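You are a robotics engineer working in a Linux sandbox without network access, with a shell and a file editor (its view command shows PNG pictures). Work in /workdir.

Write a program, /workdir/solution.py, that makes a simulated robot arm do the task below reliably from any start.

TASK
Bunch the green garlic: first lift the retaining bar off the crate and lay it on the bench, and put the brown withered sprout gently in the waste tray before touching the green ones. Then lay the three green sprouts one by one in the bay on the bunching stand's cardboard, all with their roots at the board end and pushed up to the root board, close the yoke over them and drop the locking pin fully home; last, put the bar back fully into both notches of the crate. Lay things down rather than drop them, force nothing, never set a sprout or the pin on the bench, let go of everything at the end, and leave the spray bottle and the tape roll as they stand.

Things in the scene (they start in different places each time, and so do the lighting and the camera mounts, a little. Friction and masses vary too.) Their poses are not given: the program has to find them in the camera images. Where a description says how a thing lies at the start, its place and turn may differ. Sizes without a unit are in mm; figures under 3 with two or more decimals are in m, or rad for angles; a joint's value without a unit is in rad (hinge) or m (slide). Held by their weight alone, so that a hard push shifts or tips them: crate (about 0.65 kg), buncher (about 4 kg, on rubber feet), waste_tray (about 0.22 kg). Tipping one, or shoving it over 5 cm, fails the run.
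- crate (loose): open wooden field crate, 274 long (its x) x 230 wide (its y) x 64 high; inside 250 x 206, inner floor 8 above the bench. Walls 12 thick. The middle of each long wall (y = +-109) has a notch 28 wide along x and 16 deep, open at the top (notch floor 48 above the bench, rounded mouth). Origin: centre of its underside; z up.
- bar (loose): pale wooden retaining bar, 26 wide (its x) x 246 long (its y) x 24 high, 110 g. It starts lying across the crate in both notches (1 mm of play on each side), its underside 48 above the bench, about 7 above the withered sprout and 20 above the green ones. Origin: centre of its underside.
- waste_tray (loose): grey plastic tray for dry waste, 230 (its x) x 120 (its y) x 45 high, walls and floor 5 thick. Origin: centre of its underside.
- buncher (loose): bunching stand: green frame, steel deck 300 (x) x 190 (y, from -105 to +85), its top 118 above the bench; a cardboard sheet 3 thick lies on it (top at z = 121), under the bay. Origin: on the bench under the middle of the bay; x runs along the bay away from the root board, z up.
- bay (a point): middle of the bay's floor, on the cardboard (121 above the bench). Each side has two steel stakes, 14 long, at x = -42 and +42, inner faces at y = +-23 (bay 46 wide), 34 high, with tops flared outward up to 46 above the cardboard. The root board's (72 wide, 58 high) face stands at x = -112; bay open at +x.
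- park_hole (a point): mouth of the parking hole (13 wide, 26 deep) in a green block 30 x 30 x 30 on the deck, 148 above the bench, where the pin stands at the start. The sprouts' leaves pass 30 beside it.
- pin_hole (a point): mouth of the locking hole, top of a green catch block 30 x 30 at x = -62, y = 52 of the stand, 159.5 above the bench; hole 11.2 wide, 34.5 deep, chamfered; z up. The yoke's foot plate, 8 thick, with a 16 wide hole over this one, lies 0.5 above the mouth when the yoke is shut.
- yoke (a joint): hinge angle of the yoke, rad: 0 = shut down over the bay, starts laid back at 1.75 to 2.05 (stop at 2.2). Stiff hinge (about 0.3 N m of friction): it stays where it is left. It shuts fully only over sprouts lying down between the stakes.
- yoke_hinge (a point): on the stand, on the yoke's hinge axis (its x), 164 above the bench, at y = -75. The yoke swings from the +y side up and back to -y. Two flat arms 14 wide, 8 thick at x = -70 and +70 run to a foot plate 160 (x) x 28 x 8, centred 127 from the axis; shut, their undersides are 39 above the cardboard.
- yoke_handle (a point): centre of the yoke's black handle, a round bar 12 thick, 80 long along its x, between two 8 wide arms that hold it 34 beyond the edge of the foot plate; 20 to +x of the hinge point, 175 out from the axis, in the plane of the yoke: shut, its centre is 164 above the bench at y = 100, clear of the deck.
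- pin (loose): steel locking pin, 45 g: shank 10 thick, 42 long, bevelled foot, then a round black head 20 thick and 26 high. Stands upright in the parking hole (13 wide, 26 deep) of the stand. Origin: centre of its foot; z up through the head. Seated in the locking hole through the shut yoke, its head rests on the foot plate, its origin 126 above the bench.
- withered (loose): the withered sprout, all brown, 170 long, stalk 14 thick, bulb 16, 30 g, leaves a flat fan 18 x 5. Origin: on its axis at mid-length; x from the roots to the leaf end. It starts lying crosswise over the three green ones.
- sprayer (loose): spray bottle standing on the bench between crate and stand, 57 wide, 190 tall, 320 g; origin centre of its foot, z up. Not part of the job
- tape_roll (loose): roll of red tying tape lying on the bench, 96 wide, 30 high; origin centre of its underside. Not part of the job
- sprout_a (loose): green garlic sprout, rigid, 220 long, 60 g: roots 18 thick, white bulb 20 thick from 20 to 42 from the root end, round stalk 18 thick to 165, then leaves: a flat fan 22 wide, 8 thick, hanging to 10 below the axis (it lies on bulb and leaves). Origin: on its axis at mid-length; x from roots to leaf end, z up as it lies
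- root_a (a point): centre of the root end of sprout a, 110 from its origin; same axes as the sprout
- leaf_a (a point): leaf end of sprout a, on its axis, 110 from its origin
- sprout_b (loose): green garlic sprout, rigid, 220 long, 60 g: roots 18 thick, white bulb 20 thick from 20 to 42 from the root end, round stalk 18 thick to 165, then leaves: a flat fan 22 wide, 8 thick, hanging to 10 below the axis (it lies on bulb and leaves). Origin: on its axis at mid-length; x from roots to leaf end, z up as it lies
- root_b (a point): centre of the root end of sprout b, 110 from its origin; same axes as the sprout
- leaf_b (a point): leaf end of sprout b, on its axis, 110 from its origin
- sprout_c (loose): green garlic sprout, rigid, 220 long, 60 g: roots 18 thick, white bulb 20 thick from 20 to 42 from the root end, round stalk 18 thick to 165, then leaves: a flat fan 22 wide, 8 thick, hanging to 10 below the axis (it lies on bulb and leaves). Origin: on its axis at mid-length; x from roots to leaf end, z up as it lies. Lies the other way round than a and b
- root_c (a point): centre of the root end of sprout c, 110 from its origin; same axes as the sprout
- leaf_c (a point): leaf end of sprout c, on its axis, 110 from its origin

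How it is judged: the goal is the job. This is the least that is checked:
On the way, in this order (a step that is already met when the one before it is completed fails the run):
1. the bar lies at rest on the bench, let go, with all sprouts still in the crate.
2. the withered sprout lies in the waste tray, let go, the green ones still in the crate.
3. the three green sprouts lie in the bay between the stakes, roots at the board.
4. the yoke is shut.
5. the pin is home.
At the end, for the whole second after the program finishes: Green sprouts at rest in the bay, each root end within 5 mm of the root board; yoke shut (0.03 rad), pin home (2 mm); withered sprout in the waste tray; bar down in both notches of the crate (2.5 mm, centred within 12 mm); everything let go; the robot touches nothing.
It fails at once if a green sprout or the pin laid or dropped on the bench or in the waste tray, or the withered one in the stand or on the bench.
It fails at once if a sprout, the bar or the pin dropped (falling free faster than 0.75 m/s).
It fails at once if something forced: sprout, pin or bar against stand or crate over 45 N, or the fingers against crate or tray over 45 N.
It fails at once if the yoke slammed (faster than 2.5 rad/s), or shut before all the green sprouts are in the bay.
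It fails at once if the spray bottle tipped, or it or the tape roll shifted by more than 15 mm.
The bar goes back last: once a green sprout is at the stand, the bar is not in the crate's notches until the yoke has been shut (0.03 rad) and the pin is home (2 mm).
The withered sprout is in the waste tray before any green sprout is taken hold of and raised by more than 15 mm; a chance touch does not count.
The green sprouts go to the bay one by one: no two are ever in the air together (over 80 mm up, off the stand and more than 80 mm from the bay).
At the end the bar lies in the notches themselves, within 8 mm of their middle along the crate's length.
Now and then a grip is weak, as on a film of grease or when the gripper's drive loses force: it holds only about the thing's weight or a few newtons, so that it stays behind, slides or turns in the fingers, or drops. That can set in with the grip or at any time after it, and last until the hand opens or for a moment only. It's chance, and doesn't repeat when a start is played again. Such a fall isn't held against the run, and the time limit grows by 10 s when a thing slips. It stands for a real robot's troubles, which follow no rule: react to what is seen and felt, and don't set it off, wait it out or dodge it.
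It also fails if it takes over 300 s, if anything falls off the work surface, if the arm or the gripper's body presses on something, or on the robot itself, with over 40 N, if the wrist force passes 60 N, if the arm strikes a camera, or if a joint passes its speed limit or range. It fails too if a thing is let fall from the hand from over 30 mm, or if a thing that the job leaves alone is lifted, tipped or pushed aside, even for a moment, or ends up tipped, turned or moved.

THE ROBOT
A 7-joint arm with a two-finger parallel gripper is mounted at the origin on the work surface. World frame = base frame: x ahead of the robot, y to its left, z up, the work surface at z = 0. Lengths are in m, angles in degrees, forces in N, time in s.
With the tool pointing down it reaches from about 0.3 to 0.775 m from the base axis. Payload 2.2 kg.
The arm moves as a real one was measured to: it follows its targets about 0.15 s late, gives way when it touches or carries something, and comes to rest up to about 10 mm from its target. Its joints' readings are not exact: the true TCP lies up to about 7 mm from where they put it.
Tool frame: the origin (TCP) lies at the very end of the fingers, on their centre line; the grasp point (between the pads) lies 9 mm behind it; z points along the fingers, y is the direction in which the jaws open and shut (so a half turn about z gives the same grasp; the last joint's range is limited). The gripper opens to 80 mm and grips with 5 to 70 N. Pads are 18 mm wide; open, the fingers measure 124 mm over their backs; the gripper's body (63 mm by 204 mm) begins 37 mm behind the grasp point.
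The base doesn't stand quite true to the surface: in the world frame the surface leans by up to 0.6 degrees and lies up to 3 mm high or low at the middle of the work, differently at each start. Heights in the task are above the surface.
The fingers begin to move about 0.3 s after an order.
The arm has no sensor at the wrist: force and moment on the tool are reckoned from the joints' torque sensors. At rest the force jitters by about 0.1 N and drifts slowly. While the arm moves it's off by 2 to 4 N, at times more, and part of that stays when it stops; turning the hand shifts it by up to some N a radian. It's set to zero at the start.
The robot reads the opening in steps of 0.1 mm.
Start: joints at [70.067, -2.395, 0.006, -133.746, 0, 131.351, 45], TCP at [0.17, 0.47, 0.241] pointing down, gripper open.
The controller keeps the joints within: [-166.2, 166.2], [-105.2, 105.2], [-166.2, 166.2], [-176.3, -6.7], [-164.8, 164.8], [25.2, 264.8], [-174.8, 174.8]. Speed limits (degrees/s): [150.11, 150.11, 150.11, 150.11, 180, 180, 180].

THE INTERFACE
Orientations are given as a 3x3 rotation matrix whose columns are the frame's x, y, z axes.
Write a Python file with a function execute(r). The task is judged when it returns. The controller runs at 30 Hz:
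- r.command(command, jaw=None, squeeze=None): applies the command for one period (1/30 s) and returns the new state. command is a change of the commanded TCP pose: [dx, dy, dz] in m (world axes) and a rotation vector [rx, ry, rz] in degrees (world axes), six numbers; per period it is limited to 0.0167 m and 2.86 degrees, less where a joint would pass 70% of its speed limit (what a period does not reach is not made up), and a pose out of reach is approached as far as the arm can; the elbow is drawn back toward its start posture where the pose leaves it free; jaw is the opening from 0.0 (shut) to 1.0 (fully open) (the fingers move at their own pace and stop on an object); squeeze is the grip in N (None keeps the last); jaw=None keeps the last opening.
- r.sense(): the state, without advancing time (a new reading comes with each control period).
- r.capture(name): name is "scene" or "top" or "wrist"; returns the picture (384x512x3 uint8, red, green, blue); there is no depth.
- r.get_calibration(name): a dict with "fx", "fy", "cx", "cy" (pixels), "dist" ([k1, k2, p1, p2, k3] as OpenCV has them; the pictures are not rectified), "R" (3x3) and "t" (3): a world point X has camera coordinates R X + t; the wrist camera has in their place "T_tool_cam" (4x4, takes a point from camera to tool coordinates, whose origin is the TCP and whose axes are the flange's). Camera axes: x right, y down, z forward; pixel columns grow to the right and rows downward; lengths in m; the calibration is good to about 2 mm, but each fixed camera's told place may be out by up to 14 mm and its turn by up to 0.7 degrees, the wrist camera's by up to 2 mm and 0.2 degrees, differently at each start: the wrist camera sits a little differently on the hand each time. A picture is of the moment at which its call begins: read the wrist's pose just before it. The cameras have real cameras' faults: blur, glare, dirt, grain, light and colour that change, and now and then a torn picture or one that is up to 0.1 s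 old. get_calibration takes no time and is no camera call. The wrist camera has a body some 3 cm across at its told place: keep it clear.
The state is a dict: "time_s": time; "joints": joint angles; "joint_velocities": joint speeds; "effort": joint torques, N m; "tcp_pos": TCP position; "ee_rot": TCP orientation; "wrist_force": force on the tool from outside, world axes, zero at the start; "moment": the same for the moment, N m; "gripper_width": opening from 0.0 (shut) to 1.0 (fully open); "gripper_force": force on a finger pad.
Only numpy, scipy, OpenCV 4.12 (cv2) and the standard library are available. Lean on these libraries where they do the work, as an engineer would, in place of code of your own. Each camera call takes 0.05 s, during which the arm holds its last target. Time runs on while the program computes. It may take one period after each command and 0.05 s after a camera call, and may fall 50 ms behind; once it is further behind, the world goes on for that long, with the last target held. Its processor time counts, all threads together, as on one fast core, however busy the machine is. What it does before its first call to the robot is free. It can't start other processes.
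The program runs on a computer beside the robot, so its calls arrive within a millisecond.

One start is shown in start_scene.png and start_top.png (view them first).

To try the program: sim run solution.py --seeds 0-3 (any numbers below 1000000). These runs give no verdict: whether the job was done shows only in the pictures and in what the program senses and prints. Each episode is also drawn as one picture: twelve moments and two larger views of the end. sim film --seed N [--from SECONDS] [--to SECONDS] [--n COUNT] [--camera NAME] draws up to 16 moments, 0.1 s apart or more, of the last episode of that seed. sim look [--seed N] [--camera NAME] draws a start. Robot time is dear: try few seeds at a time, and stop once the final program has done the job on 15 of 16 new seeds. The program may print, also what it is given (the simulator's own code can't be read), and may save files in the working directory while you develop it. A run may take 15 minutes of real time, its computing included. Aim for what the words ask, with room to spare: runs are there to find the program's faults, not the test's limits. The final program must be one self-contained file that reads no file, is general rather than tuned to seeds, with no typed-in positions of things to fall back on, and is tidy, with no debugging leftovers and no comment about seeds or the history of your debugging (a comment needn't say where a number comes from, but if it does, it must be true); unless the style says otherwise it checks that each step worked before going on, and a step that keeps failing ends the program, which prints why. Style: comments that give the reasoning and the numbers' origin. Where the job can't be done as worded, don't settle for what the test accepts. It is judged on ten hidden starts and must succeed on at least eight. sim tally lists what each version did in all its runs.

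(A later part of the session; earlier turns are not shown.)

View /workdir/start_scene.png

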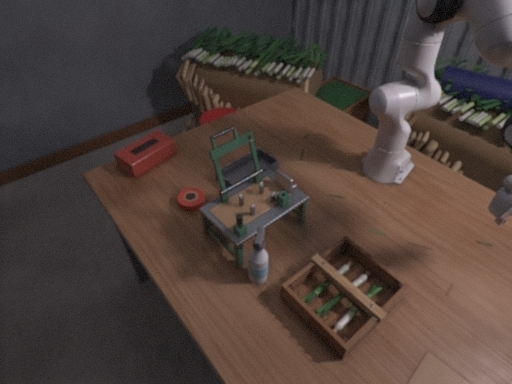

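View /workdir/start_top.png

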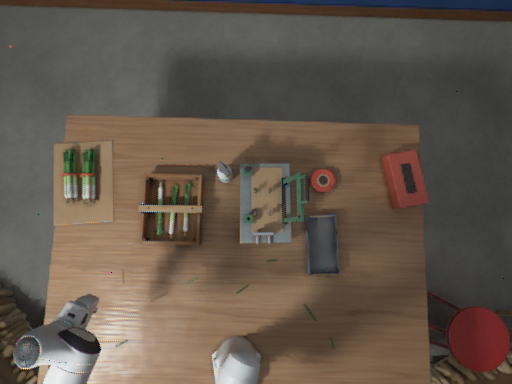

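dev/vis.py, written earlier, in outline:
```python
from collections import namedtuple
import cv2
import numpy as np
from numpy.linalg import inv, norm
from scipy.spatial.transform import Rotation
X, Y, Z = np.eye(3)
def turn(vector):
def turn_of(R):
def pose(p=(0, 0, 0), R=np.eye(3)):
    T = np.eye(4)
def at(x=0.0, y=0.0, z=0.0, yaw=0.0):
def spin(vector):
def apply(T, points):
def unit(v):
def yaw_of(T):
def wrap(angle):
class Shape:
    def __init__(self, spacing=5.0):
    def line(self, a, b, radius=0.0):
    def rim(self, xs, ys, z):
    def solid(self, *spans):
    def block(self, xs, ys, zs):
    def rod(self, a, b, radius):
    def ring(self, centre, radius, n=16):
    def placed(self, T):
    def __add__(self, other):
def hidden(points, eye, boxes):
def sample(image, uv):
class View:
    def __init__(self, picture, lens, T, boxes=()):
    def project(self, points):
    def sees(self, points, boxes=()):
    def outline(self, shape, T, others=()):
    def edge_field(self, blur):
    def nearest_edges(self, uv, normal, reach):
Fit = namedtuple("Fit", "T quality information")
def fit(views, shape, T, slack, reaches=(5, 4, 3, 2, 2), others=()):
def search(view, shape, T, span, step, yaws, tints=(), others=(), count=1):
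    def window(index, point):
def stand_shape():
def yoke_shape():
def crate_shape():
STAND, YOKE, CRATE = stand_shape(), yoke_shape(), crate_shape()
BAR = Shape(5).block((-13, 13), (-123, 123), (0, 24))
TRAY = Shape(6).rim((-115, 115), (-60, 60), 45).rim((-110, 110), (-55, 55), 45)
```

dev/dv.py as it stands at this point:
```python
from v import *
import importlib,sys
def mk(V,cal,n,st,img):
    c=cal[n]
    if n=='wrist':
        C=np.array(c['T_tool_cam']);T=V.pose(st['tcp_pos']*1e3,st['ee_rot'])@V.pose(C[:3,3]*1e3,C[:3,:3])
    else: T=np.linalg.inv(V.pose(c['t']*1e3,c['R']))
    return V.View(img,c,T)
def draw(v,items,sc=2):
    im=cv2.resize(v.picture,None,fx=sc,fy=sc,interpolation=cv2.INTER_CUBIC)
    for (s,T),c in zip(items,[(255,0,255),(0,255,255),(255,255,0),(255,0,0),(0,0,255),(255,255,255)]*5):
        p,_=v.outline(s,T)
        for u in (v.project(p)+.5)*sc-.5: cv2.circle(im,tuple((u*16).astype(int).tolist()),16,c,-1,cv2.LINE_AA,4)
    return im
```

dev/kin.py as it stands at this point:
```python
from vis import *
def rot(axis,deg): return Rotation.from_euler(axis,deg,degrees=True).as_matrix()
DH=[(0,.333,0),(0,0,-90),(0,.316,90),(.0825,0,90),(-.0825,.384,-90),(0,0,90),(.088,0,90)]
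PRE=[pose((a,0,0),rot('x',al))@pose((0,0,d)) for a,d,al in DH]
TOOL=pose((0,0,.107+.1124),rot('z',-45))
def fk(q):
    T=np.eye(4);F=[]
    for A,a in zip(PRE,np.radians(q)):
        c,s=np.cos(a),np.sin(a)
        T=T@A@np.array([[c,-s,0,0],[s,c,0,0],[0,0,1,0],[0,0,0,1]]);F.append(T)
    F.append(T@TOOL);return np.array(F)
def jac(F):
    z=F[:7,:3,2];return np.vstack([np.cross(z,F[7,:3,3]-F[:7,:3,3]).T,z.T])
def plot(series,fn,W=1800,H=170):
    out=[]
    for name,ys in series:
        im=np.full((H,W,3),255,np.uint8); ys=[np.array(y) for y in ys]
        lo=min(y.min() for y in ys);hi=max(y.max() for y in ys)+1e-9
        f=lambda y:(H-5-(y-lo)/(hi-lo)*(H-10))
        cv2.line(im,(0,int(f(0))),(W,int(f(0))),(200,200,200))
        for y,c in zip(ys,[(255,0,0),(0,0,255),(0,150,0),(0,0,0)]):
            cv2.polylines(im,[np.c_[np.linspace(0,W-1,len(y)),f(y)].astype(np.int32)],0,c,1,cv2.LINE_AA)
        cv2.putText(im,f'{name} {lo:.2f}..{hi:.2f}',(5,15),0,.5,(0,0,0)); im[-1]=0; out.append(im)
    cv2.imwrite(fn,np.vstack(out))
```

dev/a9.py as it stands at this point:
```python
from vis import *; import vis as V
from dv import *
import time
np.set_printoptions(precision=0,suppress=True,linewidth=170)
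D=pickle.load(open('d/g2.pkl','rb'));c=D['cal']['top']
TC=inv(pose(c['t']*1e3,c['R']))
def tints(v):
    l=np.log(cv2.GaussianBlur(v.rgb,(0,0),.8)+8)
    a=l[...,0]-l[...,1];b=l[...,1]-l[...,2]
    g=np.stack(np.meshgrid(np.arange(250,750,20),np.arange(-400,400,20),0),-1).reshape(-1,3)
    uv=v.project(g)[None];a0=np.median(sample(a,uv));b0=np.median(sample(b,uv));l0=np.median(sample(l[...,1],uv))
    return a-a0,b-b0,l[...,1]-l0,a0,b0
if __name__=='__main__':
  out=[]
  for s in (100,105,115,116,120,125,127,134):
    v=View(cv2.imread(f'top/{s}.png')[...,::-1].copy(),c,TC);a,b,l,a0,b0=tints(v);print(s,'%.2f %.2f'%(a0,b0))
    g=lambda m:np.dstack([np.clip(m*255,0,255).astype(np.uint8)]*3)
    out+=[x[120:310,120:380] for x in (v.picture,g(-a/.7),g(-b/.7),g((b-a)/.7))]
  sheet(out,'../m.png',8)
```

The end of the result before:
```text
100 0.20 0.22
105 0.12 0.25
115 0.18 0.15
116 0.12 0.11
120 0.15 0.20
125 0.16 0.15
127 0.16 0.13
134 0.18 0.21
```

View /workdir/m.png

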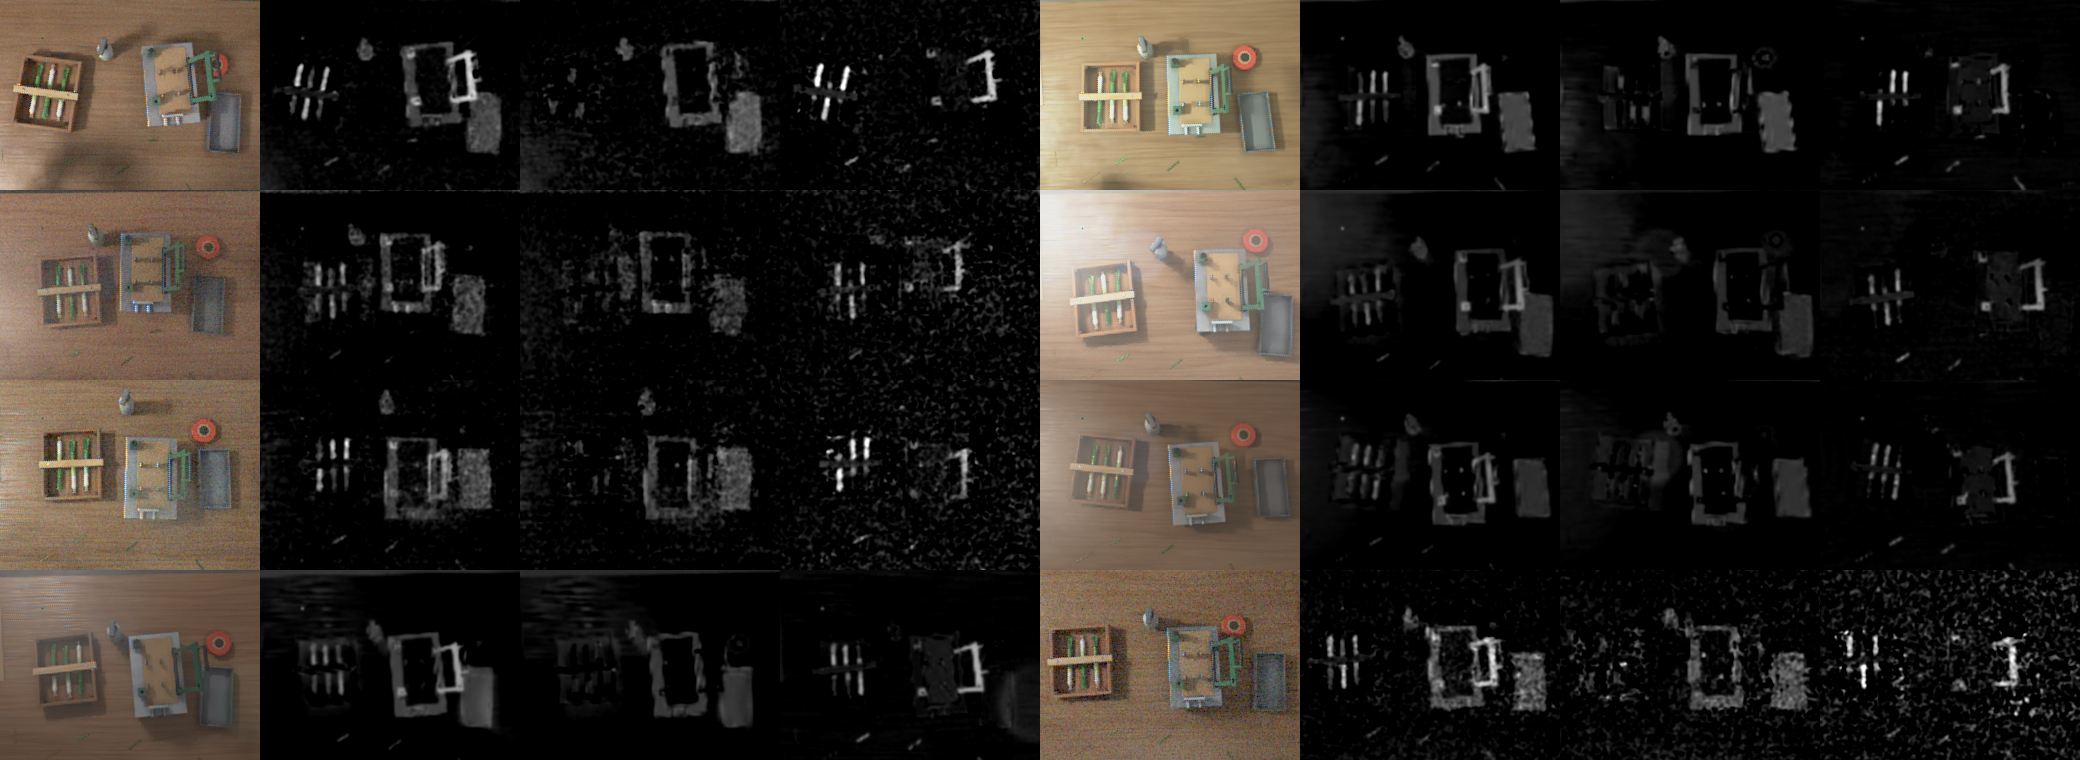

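```bash
cd /workdir/dev; cat >> vis.py <<'E'


def colours(view):
    """Two maps, 0..1 where a pixel is as grey or as green as such things get; wood gives 0."""
    log = np.log(cv2.GaussianBlur(view.rgb, (0, 0), 0.8) + 8)
    red, yellow = log[..., 0] - log[..., 1], log[..., 1] - log[..., 2]
    # The reddest half of any picture here is wood, which cancels the colour of the light.
    wood = red[::4, ::4] > np.median(red[::4, ::4])
    red, yellow = (m - np.median(m[::4, ::4][wood]) for m in (red, yellow))
    return np.clip(-(red + yellow) / 0.3, 0, 1), np.clip((yellow - red) / 0.3, 0, 1)


def patch(xs, ys, z):
    return np.array([(x, y, z) for x in xs for y in ys], float)


def circle(radius, z, n=12):
    a = np.arange(n) * 2 * np.pi / n
    return np.c_[radius * np.cos(a), radius * np.sin(a), np.full(n, z)]

BOTTLE = Shape(4).rod((0, 0, 3), (0, 0, 100), 28.5).ring((0, 0, 3), 28.5, 32)

def overview(view):
    grey, green = colours(view)
    middle, span, yaws = at(520), (220, 450), np.arange(-18, 19, 3)
    along = np.arange(-100, 101, 25)
    stand = search(view, STAND, middle, span, 5, yaws, [
        (grey, np.vstack([patch(along, [70], 118), patch([-135, 141], [-70, -40, 0, 40], 118)]), 0.4),
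        (grey, patch(along, [-40, 0], 121), -0.4)])[0]
    crate = search(view, CRATE + BAR.placed(at(z=48)), middle, span, 5, yaws, [
        (green, patch([-70, -40, 40, 70], range(-50, 51, 10), 20), 0.4), (grey, patch([0], along, 72), -0.2)])[0]
    def blank(T, xs, ys, zs):
        corners = np.vstack([patch(xs, ys, z) for z in zs])
        cv2.fillConvexPoly(grey, cv2.convexHull(view.project(apply(T, corners)).astype(np.int32)), 0)
    blank(stand[1], (-155, 155), (-110, 90), (112, 165))
    blank(crate[1], (-137, 137), (-115, 115), (64,))
    tray = search(view, TRAY, middle, span, 5, yaws, [
        (grey, patch(along, [-45, 0, 45], 30), 0.6),
        (grey, np.vstack([patch([-135, 135], [-30, 0, 30], 45), patch(along, [-80, 80], 45)]), -0.4)])[0]
    mid = pose((stand[1][:3,3]+crate[1][:3,3])/2)
    bottle = search(view, BOTTLE, mid, (350,150), 5, [0], [(grey, np.vstack([circle(r, 110) for r in (8, 20)]), 1.5), (grey, circle(60, 110), -1.0)])[0]
    return stand, crate, tray, bottle
E
cat > a10.py <<'E'
from vis import *; import vis as V
from dv import *
import time
np.set_printoptions(precision=0,suppress=True,linewidth=170)
D=pickle.load(open('d/g2.pkl','rb'));c=D['cal']['top']
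W=[View(cv2.imread(f'top/{s}.png')[...,::-1].copy(),c,inv(pose(c['t']*1e3,c['R']))) for s in range(100,148)]
for f in sorted(glob.glob('d/s_*')):
    D=pickle.load(open(f,'rb'));W.append(mk(V,D['cal'],*D['shots'][0]))
out=[];L=[]
for i,v in enumerate(W):
    t=time.time();R=overview(v);T=[r[1] for r in R];L.append(T)
    f=lambda T:np.r_[T[:2,3],yaw_of(T)]
    print(i+100,'%.1f'%(time.time()-t),' '.join('%.2f'%r[0] for r in R),f(T[0]),f(T[1]),'tray/stand',f(inv(T[0])@T[2]),'bot/stand',f(inv(T[0])@T[3])[:2],'bot/crate',f(inv(T[1])@T[3])[:2])
    out.append(draw(v,list(zip((STAND,CRATE,TRAY,BOTTLE),T)),1)[120:310,120:380])
sheet(out,'../m.png',8);pickle.dump(L,open('d/layouts.pkl','wb'))
E
python3 a10.py
```

View /workdir/m.png

```text
100 0.3 0.68 0.49 0.84 1.90 [ 555. -175.    6.] [515. 295.  -6.] tray/stand [-169. -219.  -12.] bot/stand [155. 230.] bot/crate [ 193. -206.]
101 0.3 0.71 0.55 1.07 1.77 [475. -60.  -3.] [520. 275.   3.] tray/stand [  34. -369.    9.] bot/stand [160. 141.] bot/crate [ 112. -209.]
102 0.3 0.67 0.54 1.04 2.04 [515. -85.   0.] [500. 280.  -3.] tray/stand [ -75. -275.   -3.] bot/stand [ 98. 162.] bot/crate [ 123. -196.]
103 0.3 0.68 0.52 0.86 1.84 [ 560. -145.    6.] [485. 275.   6.] tray/stand [-161. -194.    3.] bot/stand [126. 168.] bot/crate [ 156. -258.]
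104 0.3 0.76 0.51 1.08 2.13 [575. -80.  -3.] [540. 270.  -6.] tray/stand [-148. -323.    3.] bot/stand [ 25. 147.] bot/crate [  89. -197.]
105 0.3 0.75 0.54 1.00 1.92 [ 515. -110.    3.] [505. 200.   3.] tray/stand [-114. -259.    3.] bot/stand [184. 171.] bot/crate [ 178. -140.]
106 0.3 0.66 0.57 0.94 1.86 [ 525. -135.   -3.] [535. 250.   0.] tray/stand [-152. -258.   -6.] bot/stand [121. 184.] bot/crate [ 120. -208.]
107 0.3 0.71 0.60 1.04 2.04 [550. -95.   6.] [530. 275.   3.] tray/stand [-137. -302.  -12.] bot/stand [165. 138.] bot/crate [ 159. -224.]
108 0.3 0.68 0.59 0.96 1.84 [ 555. -170.    6.] [555. 175.   0.] tray/stand [-146. -241.   -6.] bot/stand [117. 156.] bot/crate [ 100. -178.]
109 0.3 0.73 0.57 0.90 1.80 [ 460. -120.    3.] [455. 270.   0.] tray/stand [ -97. -225.    0.] bot/stand [151. 152.] bot/crate [ 148. -230.]
110 0.3 0.72 0.51 1.00 2.06 [ 560. -115.    3.] [535. 270.  -3.] tray/stand [-189. -255.   -9.] bot/stand [105. 147.] bot/crate [ 135. -226.]
111 0.3 0.65 0.66 1.06 2.03 [ 575. -175.    9.] [495. 260.   3.] tray/stand [-237. -185.   -3.] bot/stand [ 98. 174.] bot/crate [ 137. -255.]
112 0.3 0.65 0.53 0.96 1.97 [ 555. -130.    0.] [520. 265.  -3.] tray/stand [-115. -270.    9.] bot/stand [102. 182.] bot/crate [ 148. -205.]
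113 0.3 0.68 0.56 1.07 1.85 [495. -80.  -3.] [495. 165.   3.] tray/stand [ -53. -328.    9.] bot/stand [240.  95.] bot/crate [ 236. -175.]
114 0.3 0.77 0.67 0.89 1.96 [ 540. -165.    0.] [490. 245.   3.] tray/stand [ -60. -255.   -9.] bot/stand [ 95. 210.] bot/crate [ 134. -207.]
115 0.3 0.63 0.41 0.84 1.60 [560. -80.   0.] [490. 205.   6.] tray/stand [-120. -265.   -3.] bot/stand [140. 188.] bot/crate [ 199. -119.]
116 0.3 0.73 0.43 0.82 1.73 [ 495. -215.    3.] [455. 225.   9.] tray/stand [-142. -228.   -6.] bot/stand [161. 212.] bot/crate [ 153. -247.]
117 0.3 0.60 0.42 0.97 1.96 [ 510. -195.    0.] [495. 275.   0.] tray/stand [-120. -240.    0.] bot/stand [142. 195.] bot/crate [ 158. -275.]
118 0.3 0.71 0.38 0.95 2.01 [ 570. -185.    6.] [540. 270.  -3.] tray/stand [-132. -207.   -0.] bot/stand [146. 244.] bot/crate [ 160. -189.]
119 0.3 0.70 0.48 0.77 2.04 [ 540. -170.   -6.] [485. 295.  -3.] tray/stand [ -97. -226.   15.] bot/stand [ 77. 202.] bot/crate [ 167. -264.]
120 0.3 0.53 0.52 0.78 1.65 [ 500. -100.    0.] [555. 200.   3.] tray/stand [   5. -270.    0.] bot/stand [292.  85.] bot/crate [ 226. -227.]
121 0.3 0.70 0.60 1.00 1.85 [ 480. -120.    0.] [495. 170.   3.] tray/stand [ -65. -275.    6.] bot/stand [232.  80.] bot/crate [ 206. -221.]
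122 0.3 0.69 0.54 0.93 2.02 [ 555. -100.   -3.] [570. 230.  -3.] tray/stand [ -46. -268.    6.] bot/stand [ 59. 158.] bot/crate [  62. -172.]
123 0.3 0.55 0.54 0.74 1.91 [ 500. -120.   -3.] [520. 205.  -3.] tray/stand [ -61. -269.   -0.] bot/stand [122. 159.] bot/crate [ 119. -167.]
124 0.3 0.69 0.50 0.84 1.89 [ 500. -200.    3.] [495. 280.   6.] tray/stand [ -36. -218.   -6.] bot/stand [168. 196.] bot/crate [ 133. -290.]
125 0.3 0.70 0.49 0.93 1.54 [ 480. -120.    6.] [530. 235.  -6.] tray/stand [ -43. -312.   -3.] bot/stand [241. 138.] bot/crate [ 194. -173.]
126 0.3 0.63 0.48 0.95 2.05 [ 490. -140.    6.] [535. 250.   6.] tray/stand [ -60. -285.  -12.] bot/stand [177. 132.] bot/crate [  92. -251.]
127 0.3 0.78 0.55 0.82 1.53 [ 475. -125.    6.] [495. 220.   6.] tray/stand [-111. -240.   -6.] bot/stand [186. 139.] bot/crate [ 130. -202.]
128 0.3 0.73 0.59 1.05 1.90 [525. -95.   6.] [500. 295.   0.] tray/stand [ -82. -253.   -6.] bot/stand [162. 134.] bot/crate [ 172. -240.]
129 0.3 0.70 0.57 0.84 1.89 [ 500. -165.   -3.] [495. 255.   6.] tray/stand [   4. -270.   12.] bot/stand [188. 185.] bot/crate [ 176. -265.]
130 0.3 0.74 0.56 1.06 2.13 [ 510. -140.    0.] [485. 240.  -3.] tray/stand [-120. -260.    6.] bot/stand [112. 185.] bot/crate [ 148. -188.]
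131 0.3 0.67 0.53 0.97 1.95 [ 535. -150.    3.] [525. 265.  -3.] tray/stand [ -62. -227.    3.] bot/stand [160. 179.] bot/crate [ 172. -219.]
132 0.3 0.56 0.37 0.90 2.00 [ 565. -170.    9.] [490. 205.   9.] tray/stand [-111. -256.    3.] bot/stand [118. 156.] bot/crate [ 134. -226.]
133 0.3 0.65 0.65 0.94 2.09 [ 500. -115.    9.] [520. 215.   3.] tray/stand [ -59. -244.   -3.] bot/stand [197. 126.] bot/crate [ 146. -183.]
134 0.3 0.54 0.43 0.85 1.49 [ 505. -115.    3.] [525. 320.   6.] tray/stand [ -66. -307.   -3.] bot/stand [188. 143.] bot/crate [ 130. -298.]
135 0.3 0.71 0.47 1.03 1.86 [ 550. -140.    0.] [500. 250.   9.] tray/stand [-115. -260.   -6.] bot/stand [120. 170.] bot/crate [ 133. -244.]
136 0.3 0.73 0.56 1.00 2.00 [ 510. -125.   -3.] [510. 185.   0.] tray/stand [ -85. -295.   -3.] bot/stand [162. 154.] bot/crate [ 170. -165.]
137 0.3 0.77 0.58 1.05 1.78 [500. -90.   0.] [485. 230.   3.] tray/stand [-145. -345.    9.] bot/stand [ 88. 145.] bot/crate [  93. -180.]
138 0.3 0.65 0.49 1.03 1.97 [ 560. -100.   -6.] [550. 190.   6.] tray/stand [ -91. -331.    0.] bot/stand [120. 148.] bot/crate [ 128. -169.]
139 0.3 0.72 0.57 0.99 1.81 [ 515. -130.   -3.] [475. 235.  -6.] tray/stand [ -71. -269.   -0.] bot/stand [ 67. 156.] bot/crate [ 137. -199.]
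140 0.3 0.71 0.55 1.03 1.89 [570. -85.  -3.] [520. 245.  -3.] tray/stand [ -84. -310.    6.] bot/stand [108. 141.] bot/crate [ 175. -186.]
141 0.3 0.71 0.53 1.04 2.07 [ 525. -160.   -3.] [570. 190.  -3.] tray/stand [ -20. -286.    3.] bot/stand [113. 181.] bot/crate [  87. -171.]
142 0.3 0.66 0.55 1.02 1.99 [ 560. -125.   -3.] [490. 195.   6.] tray/stand [-107. -251.    9.] bot/stand [141. 183.] bot/crate [ 204. -167.]
143 0.3 0.64 0.52 0.93 1.95 [ 545. -115.   -3.] [485. 200.   3.] tray/stand [ -61. -279.    9.] bot/stand [146. 175.] bot/crate [ 207. -159.]
144 0.3 0.66 0.41 0.96 1.92 [ 545. -205.    6.] [475. 205.  -3.] tray/stand [-147. -201.   -3.] bot/stand [ 76. 193.] bot/crate [ 136. -203.]
145 0.3 0.74 0.50 0.83 1.75 [ 490. -195.    6.] [510. 205.  -3.] tray/stand [ -64. -230.   -6.] bot/stand [189. 176.] bot/crate [ 161. -197.]
146 0.4 0.66 0.51 1.08 2.01 [ 535. -140.    6.] [565. 195.   0.] tray/stand [-114. -224.   -6.] bot/stand [203. 117.] bot/crate [ 160. -198.]
147 0.3 0.76 0.62 0.90 1.96 [ 520. -145.    6.] [530. 210.   3.] tray/stand [-104. -271.  -12.] bot/stand [127. 160.] bot/crate [  90. -187.]
148 0.3 0.62 0.57 1.05 1.99 [560. -50.  -6.] [540. 205.  -6.] tray/stand [  -2. -362.    9.] bot/stand [151. 144.] bot/crate [ 197. -107.]
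149 0.3 0.66 0.55 1.14 2.09 [595. -85.   3.] [560. 290.  -6.] tray/stand [-120. -274.   -6.] bot/stand [117. 172.] bot/crate [ 162. -182.]
150 0.3 0.63 0.41 0.70 1.68 [540. -45.  -6.] [595. 215.  -3.] tray/stand [  37. -253.   12.] bot/stand [213.   7.] bot/crate [ 172. -266.]
151 0.3 0.69 0.34 0.97 1.68 [ 485. -165.   -6.] [485. 290.  -6.] tray/stand [ -12. -217.    6.] bot/stand [165. 196.] bot/crate [ 213. -257.]
152 0.3 0.71 0.62 0.98 1.97 [ 535. -165.    6.] [540. 245.   0.] tray/stand [-128. -213.  -12.] bot/stand [149. 150.] bot/crate [ 128. -245.]
153 0.3 0.70 0.49 0.91 1.81 [600. -80.   3.] [560. 255.   6.] tray/stand [ -97. -225.   -9.] bot/stand [124. 171.] bot/crate [ 138. -173.]
154 0.3 0.66 0.53 0.85 1.88 [ 515. -185.    6.] [545. 260.  -3.] tray/stand [ -65. -235.   -3.] bot/stand [216. 186.] bot/crate [ 177. -229.]
155 0.3 0.66 0.51 0.91 1.88 [535. -90.  -3.] [565. 270.  -3.] tray/stand [ -26. -267.    3.] bot/stand [168. 144.] bot/crate [ 157. -217.]
156 0.3 0.64 0.45 0.90 2.08 [ 550. -185.   -3.] [575. 230.  -6.] tray/stand [ -94. -210.    9.] bot/stand [ 91. 218.] bot/crate [  98. -193.]
157 0.3 0.62 0.37 0.98 1.99 [570. -90.   0.] [555. 240.  -6.] tray/stand [ -80. -250.    3.] bot/stand [108. 145.] bot/crate [ 141. -171.]
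158 0.3 0.74 0.55 0.91 2.17 [ 500. -180.    3.] [555. 255.  -3.] tray/stand [-111. -214.   -3.] bot/stand [188. 193.] bot/crate [ 135. -226.]
159 0.3 0.69 0.53 1.06 2.04 [ 575. -150.    0.] [580. 235.  -6.] tray/stand [-110. -245.    0.] bot/stand [118. 202.] bot/crate [ 131. -170.]
```

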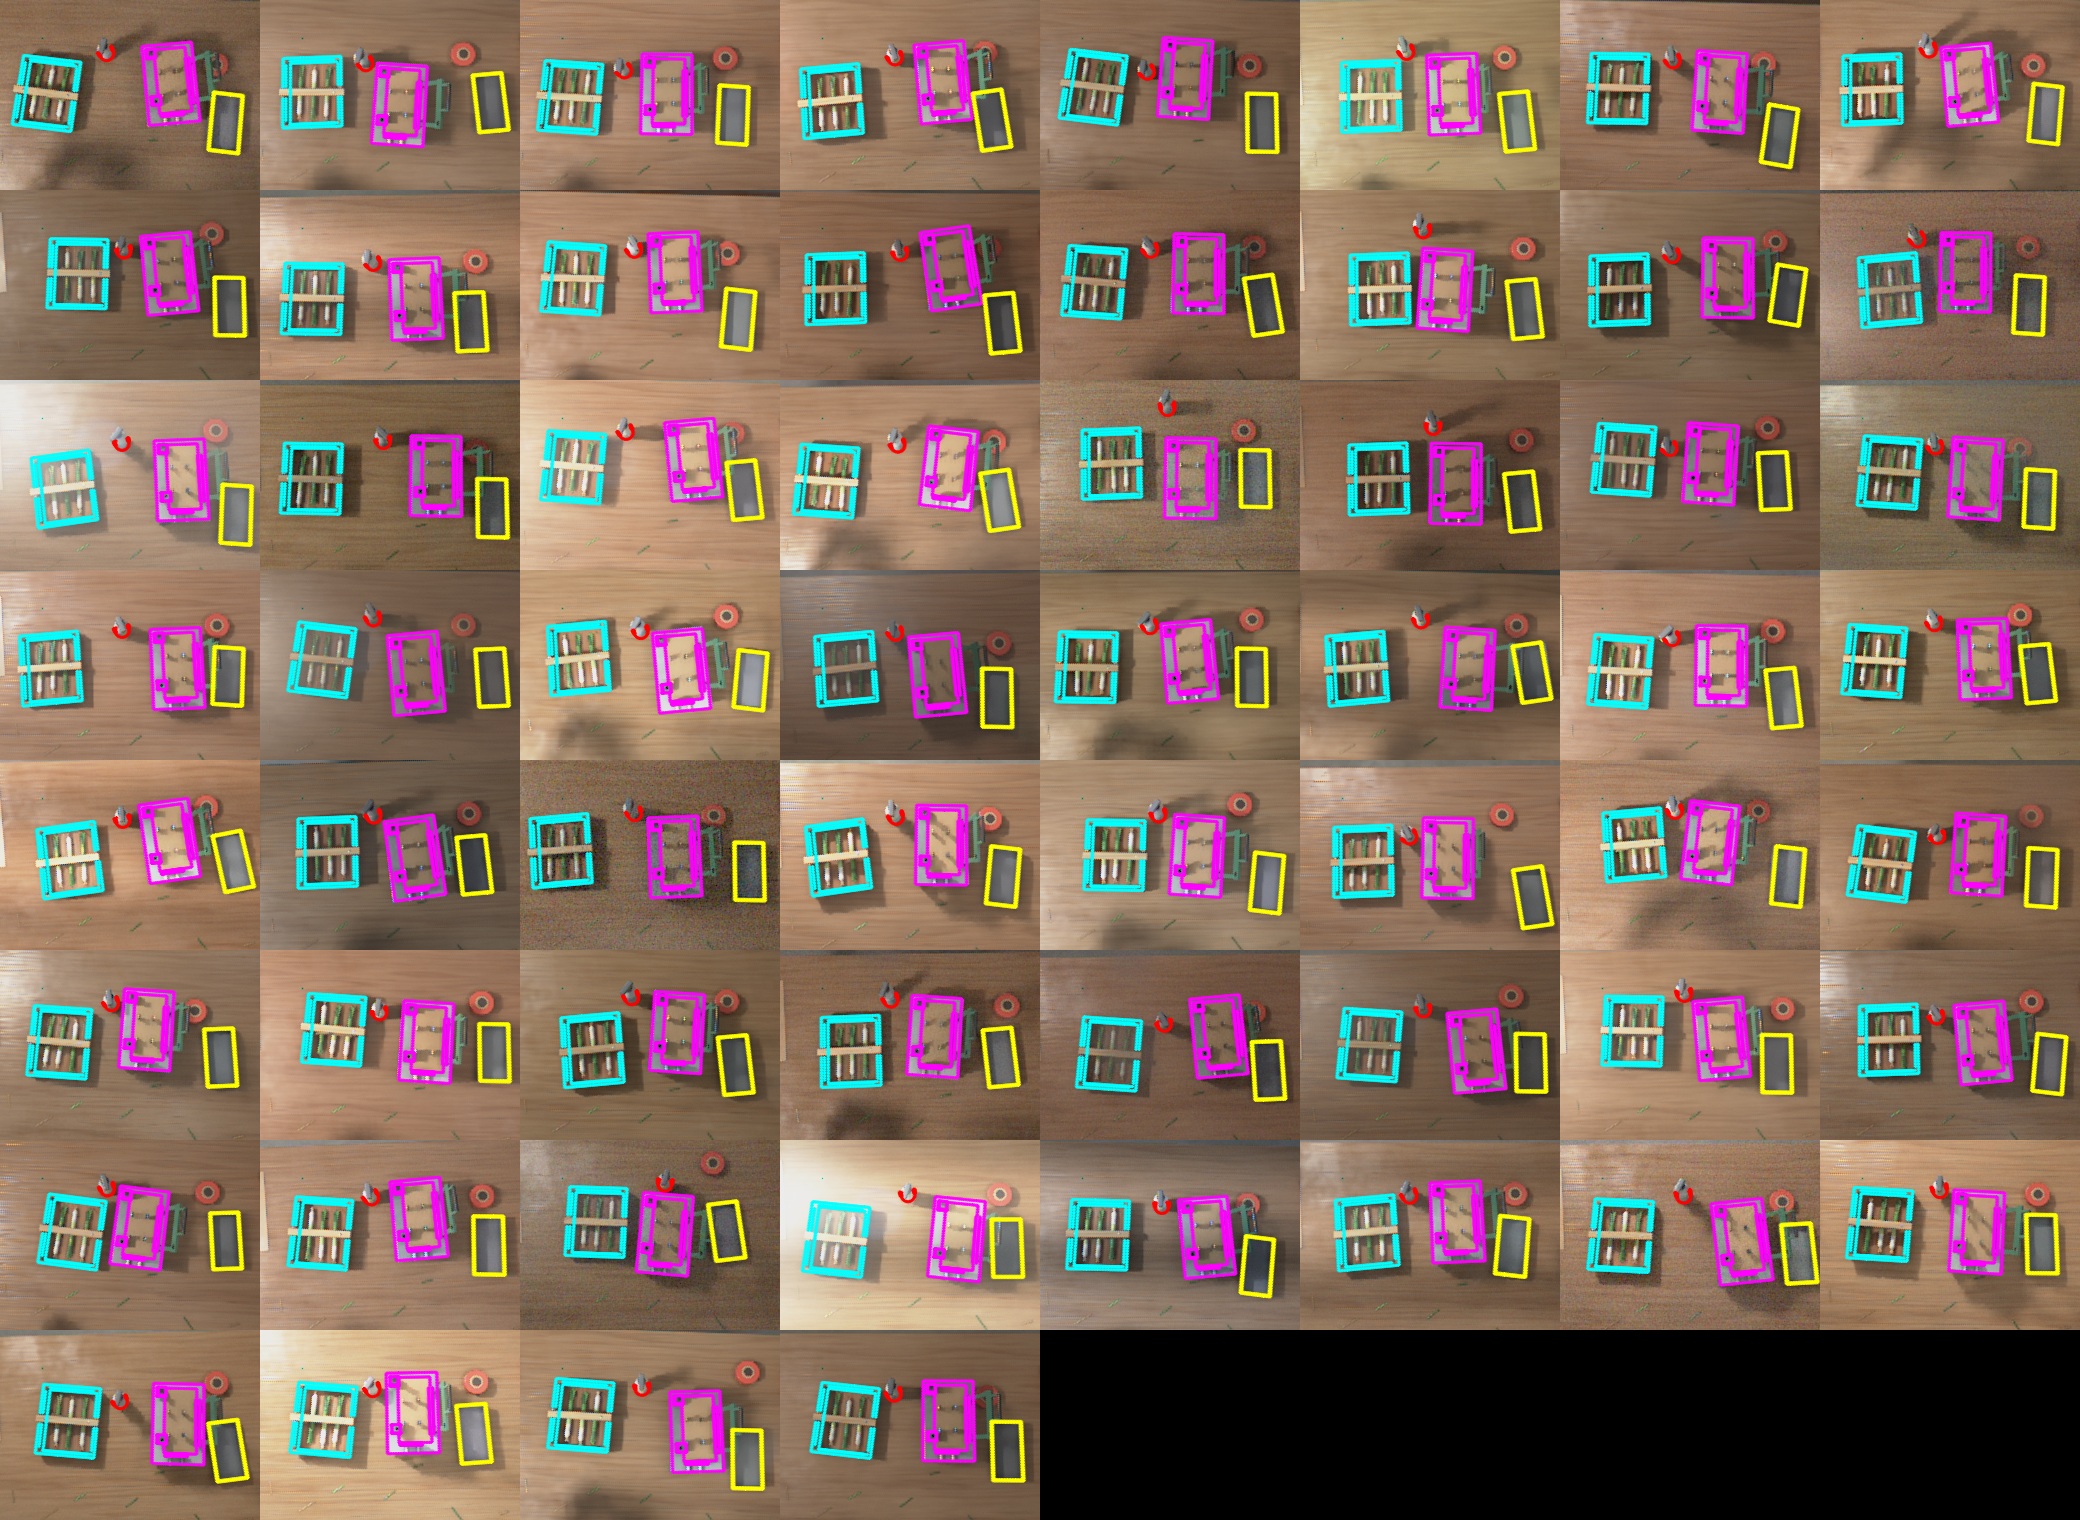

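```bash
cd /workdir/dev; cat > a11.py <<'E'
from vis import *; import vis as V
from dv import *
import kin
D=pickle.load(open(glob.glob('d/g1*')[0],'rb'));out=[]
for s in [s for s in D['shots'] if s[0]!='wrist'][-2:]:
    v=mk(V,D['cal'],*s);F=kin.fk(s[1]['joints']);F[:,:3,3]*=1e3
    it=[(Shape(6).block((-31.5,31.5),(-102,102),(-112,-46)).block((-25,25),(0,100),(-150,-112)),F[7]),
        (Shape(6).rod((0,0,0),(0,95,0),55).rod((0,0,-220),(0,0,-170),55).rod((0,90,-150),(0,90,0),35),F[4]),(Shape(6).rod((88,-50,0),(88,80,0),45),F[5])]
    c=v.project(F[6,:3,3]).astype(int);im=draw(v,it,5);x=np.clip(c[0]-100,0,312);y=np.clip(c[1]-80,0,184)
    out.append(im[y*5:y*5+1000,x*5:x*5+1000])
sheet(out,'../m.png',2)
E
python3 a11.py; cd ..; sim film --seed 3 --from 19 --to 28 --n 4 --camera scene
```

View /workdir/m.png

```text
picture: /workdir/pics/part_0_3.png
```

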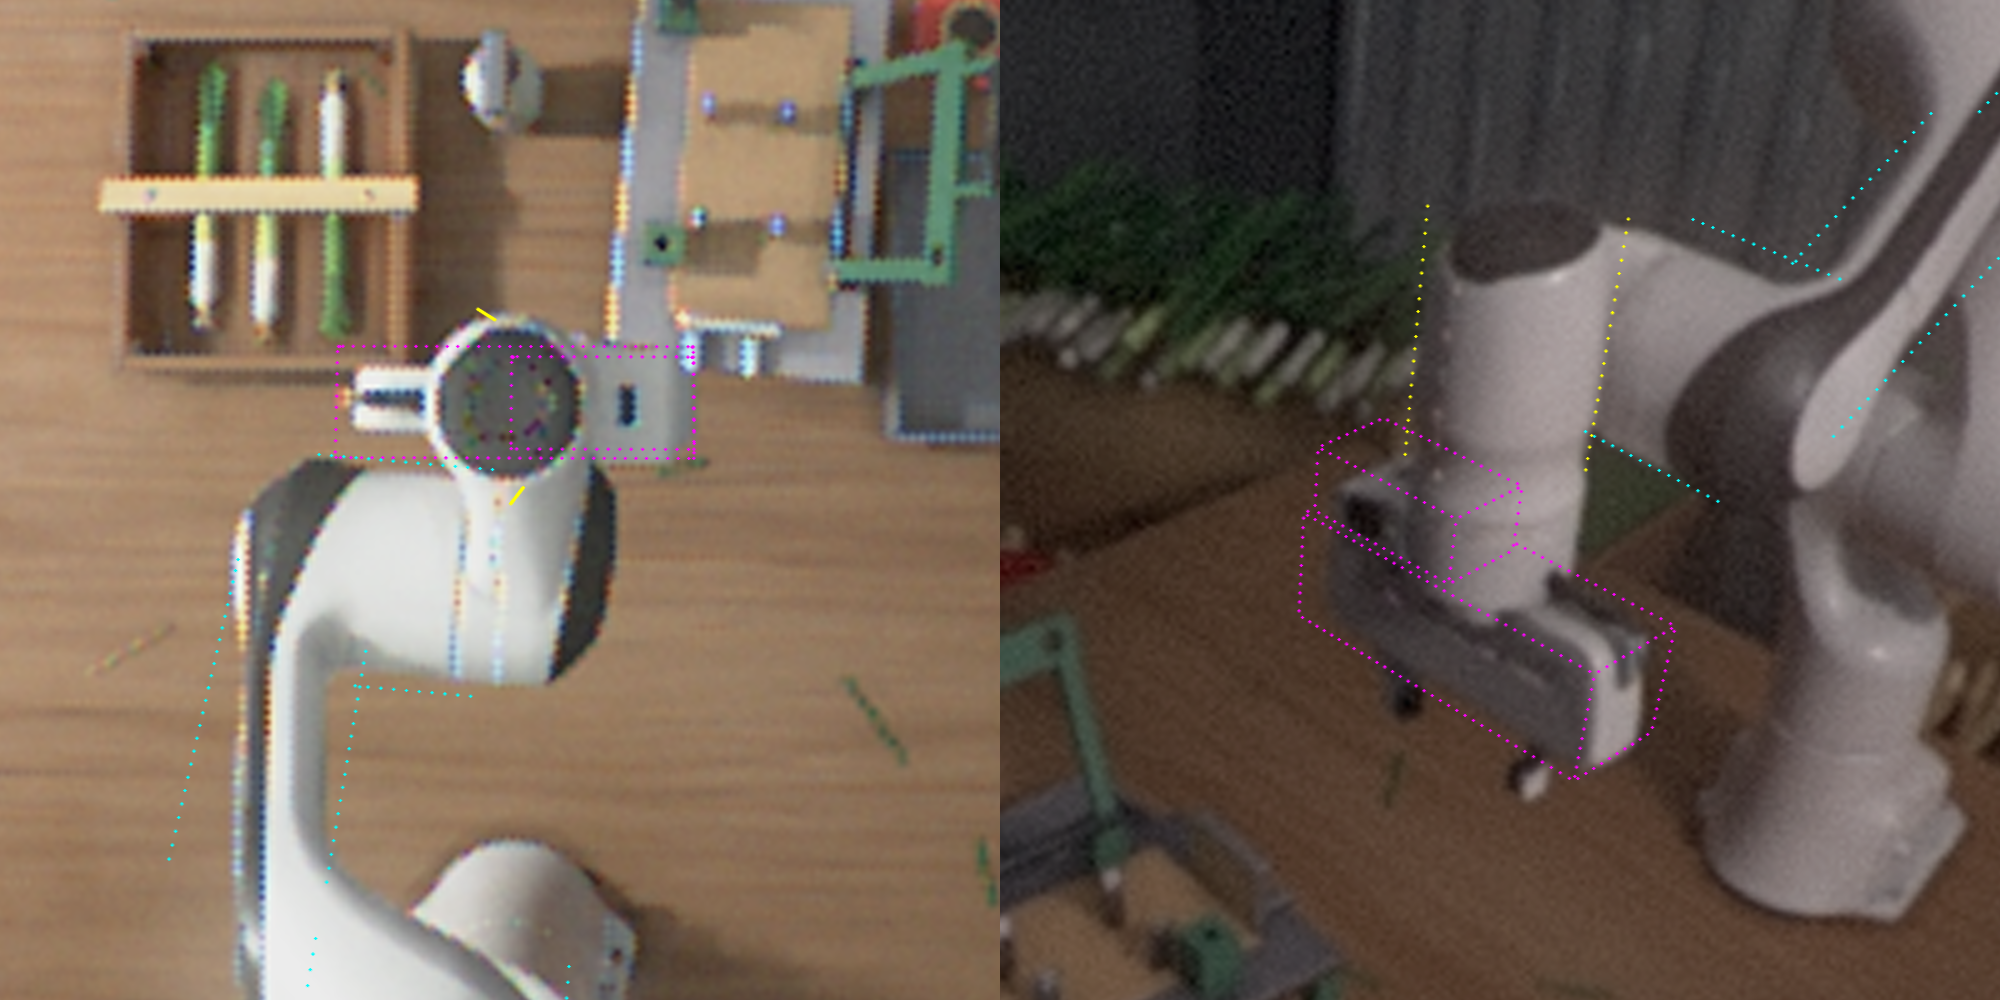

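```bash
cd /workdir/dev; cat > a12.py <<'E'
from vis import *; import vis as V
from dv import *
np.set_printoptions(precision=1,suppress=True,linewidth=170)
D=pickle.load(open('d/g2.pkl','rb'));W=[mk(V,D['cal'],*s) for s in D['shots'] if s[0]=='wrist']
def flat(v,T,z,xr,yr,k=4):
    gx,gy=np.meshgrid(np.arange(*xr,1/k),np.arange(yr[1],yr[0],-1/k));im=cv2.remap(v.picture,v.project(apply(T,np.dstack([gx,gy,gx*0+z]))).astype(np.float32),None,cv2.INTER_CUBIC)
    for x in range(xr[0],xr[1],20): cv2.line(im,((x-xr[0])*k,0),((x-xr[0])*k,10),(255,255,0));cv2.putText(im,str(x),((x-xr[0])*k,22),0,.4,(255,255,0))
    for y in range(yr[0],yr[1],20): cv2.putText(im,'-- '+str(y),(0,(yr[1]-y)*k+4),0,.4,(255,255,0))
    return im
S=CRATE+BAR.placed(at(z=48));out=[]
for i in (1,9):
    T=fit([W[i]],S,search(W[i],S,at(574,194,0,2.5),(25,25),2.5,[0])[0][1],[10,10,10,3,3,3]).T;out.append(flat(W[i],T,20,(-120,120),(-80,80)))
B={}
for i in (4,8,9,6):
    T=fit([W[i]],STAND,search(W[i],STAND,at(594,-177,0,-3.5),(25,25),2.5,[0])[0][1],[10,10,10,3,3,3]).T;B[i]=T
for i in (4,6): out.append(flat(W[i],B[i],189,(-60,180),(120,280)))
for i in (4,9): out.append(flat(W[i],B[i],100,(-60,180),(120,280)))
sheet(out,'../m.png',2)
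E
python3 a12.py
```

View /workdir/m.png

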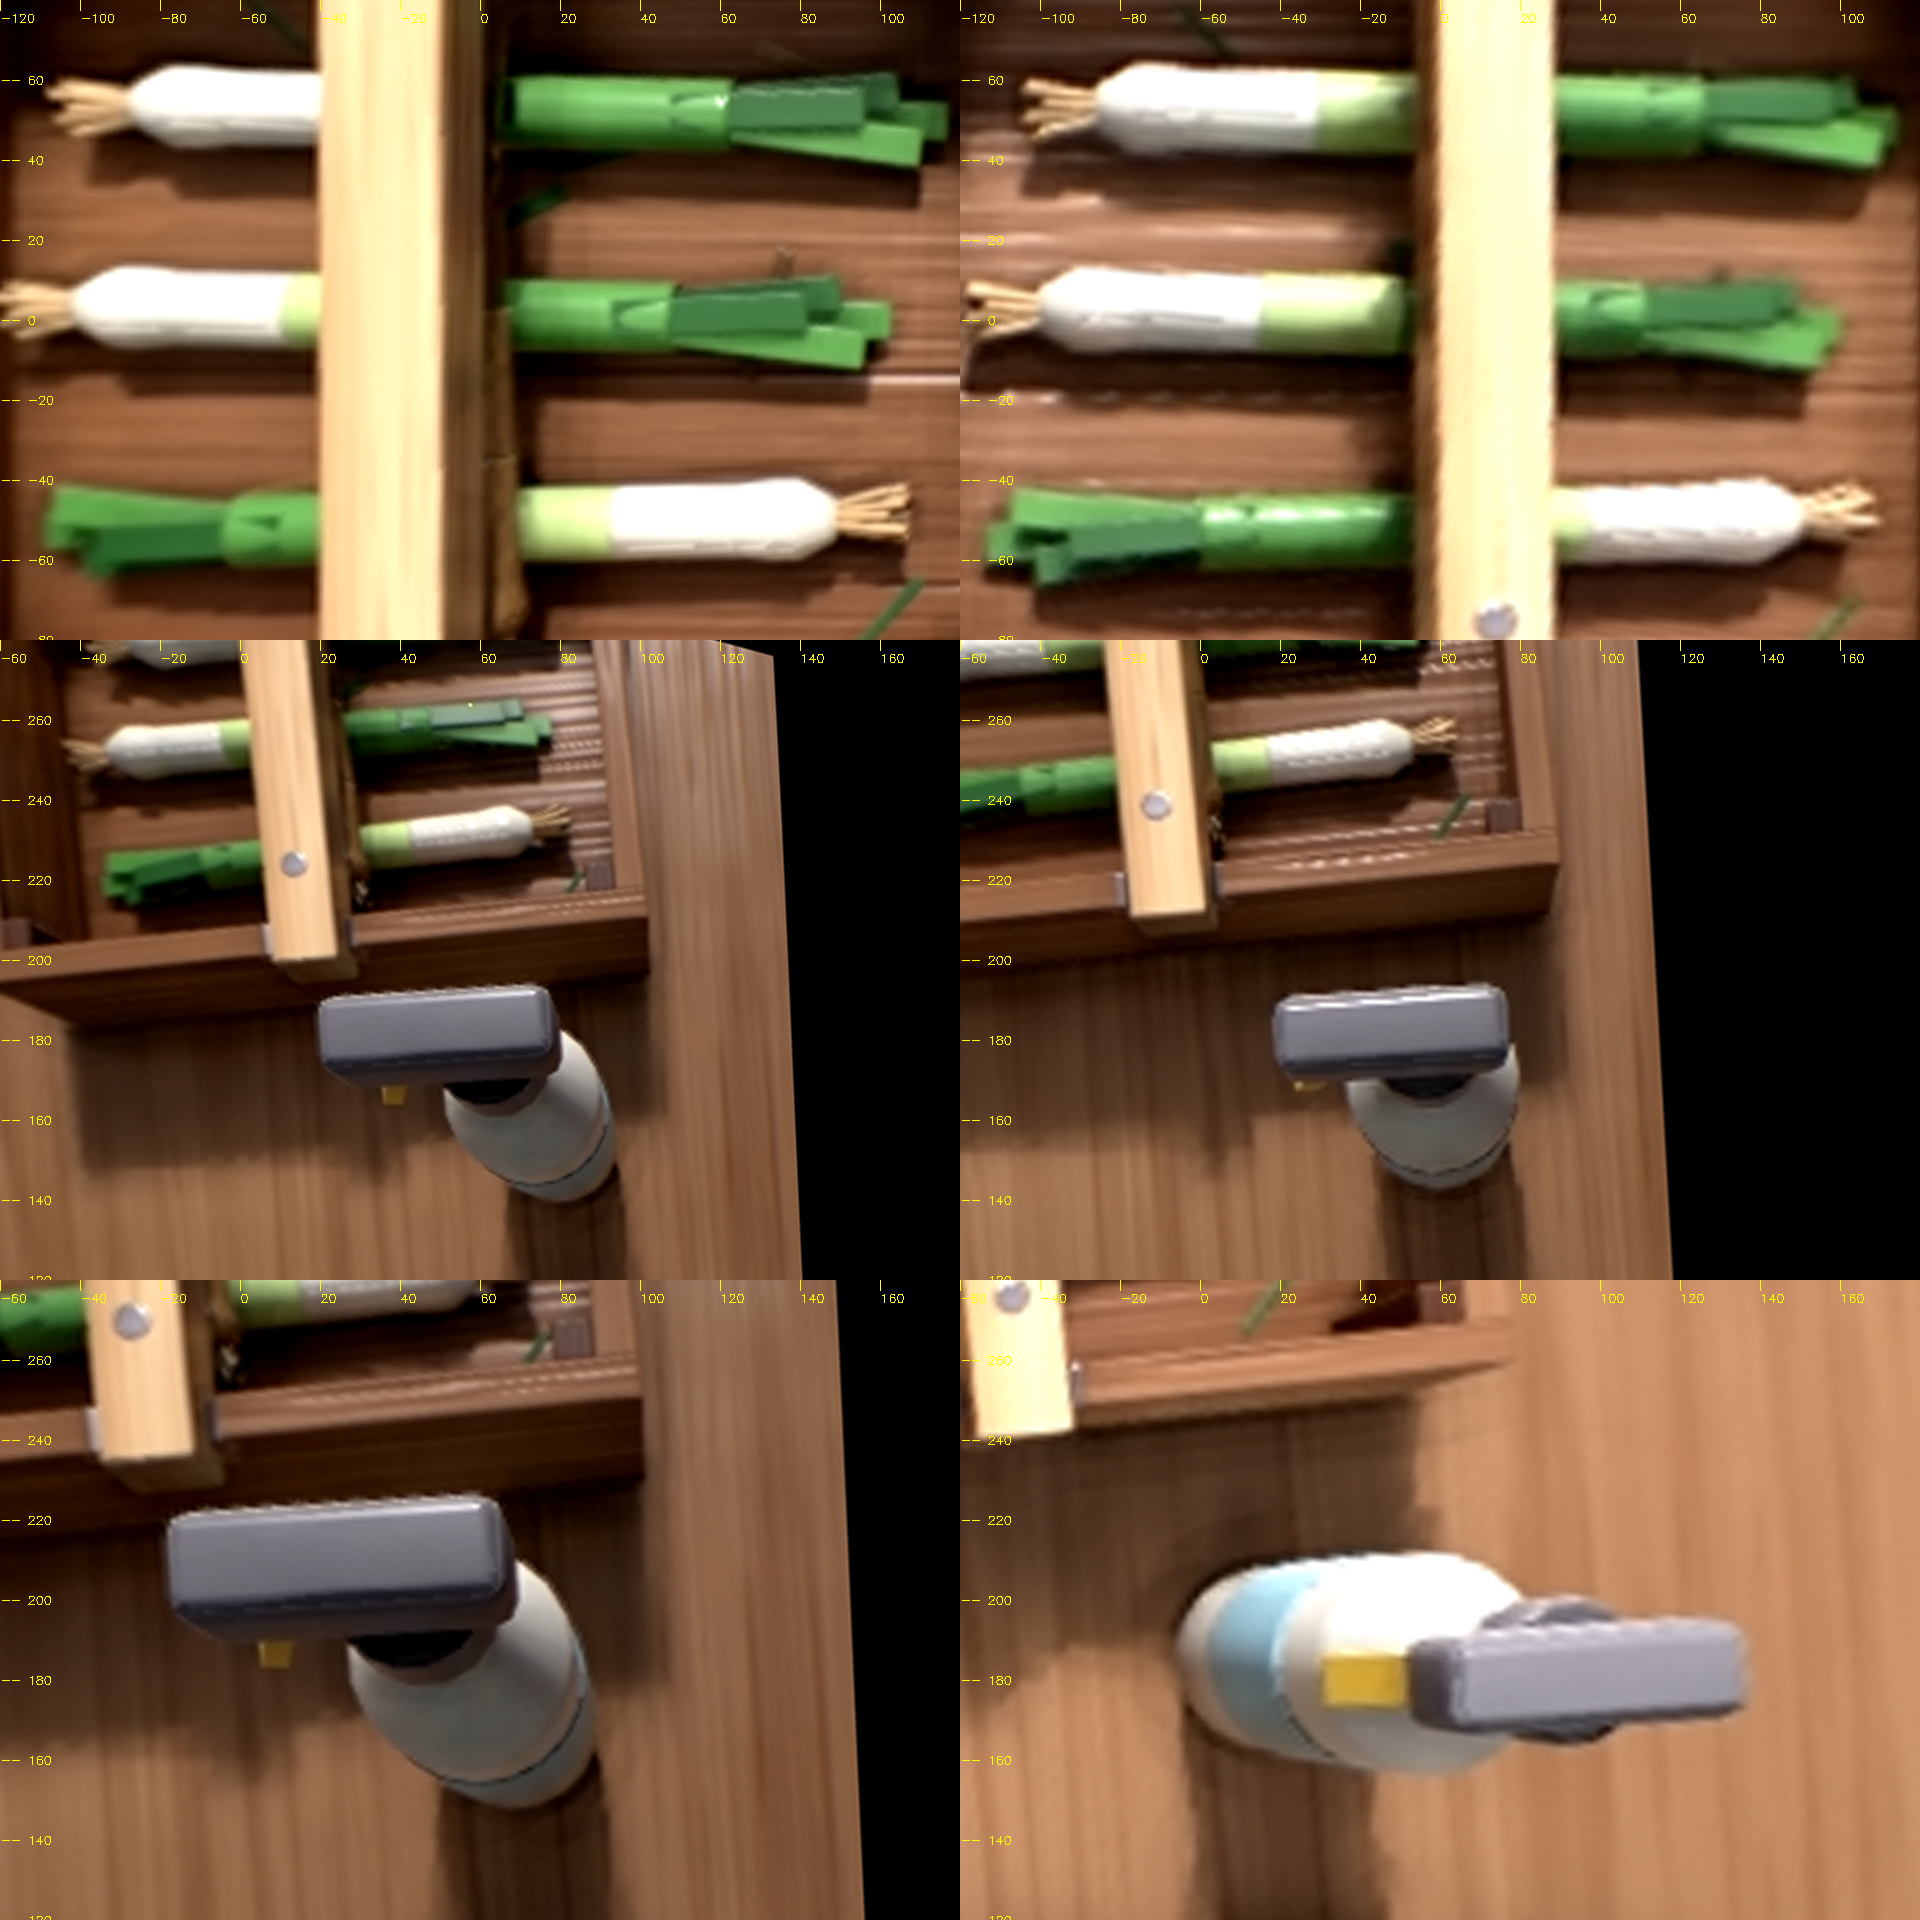

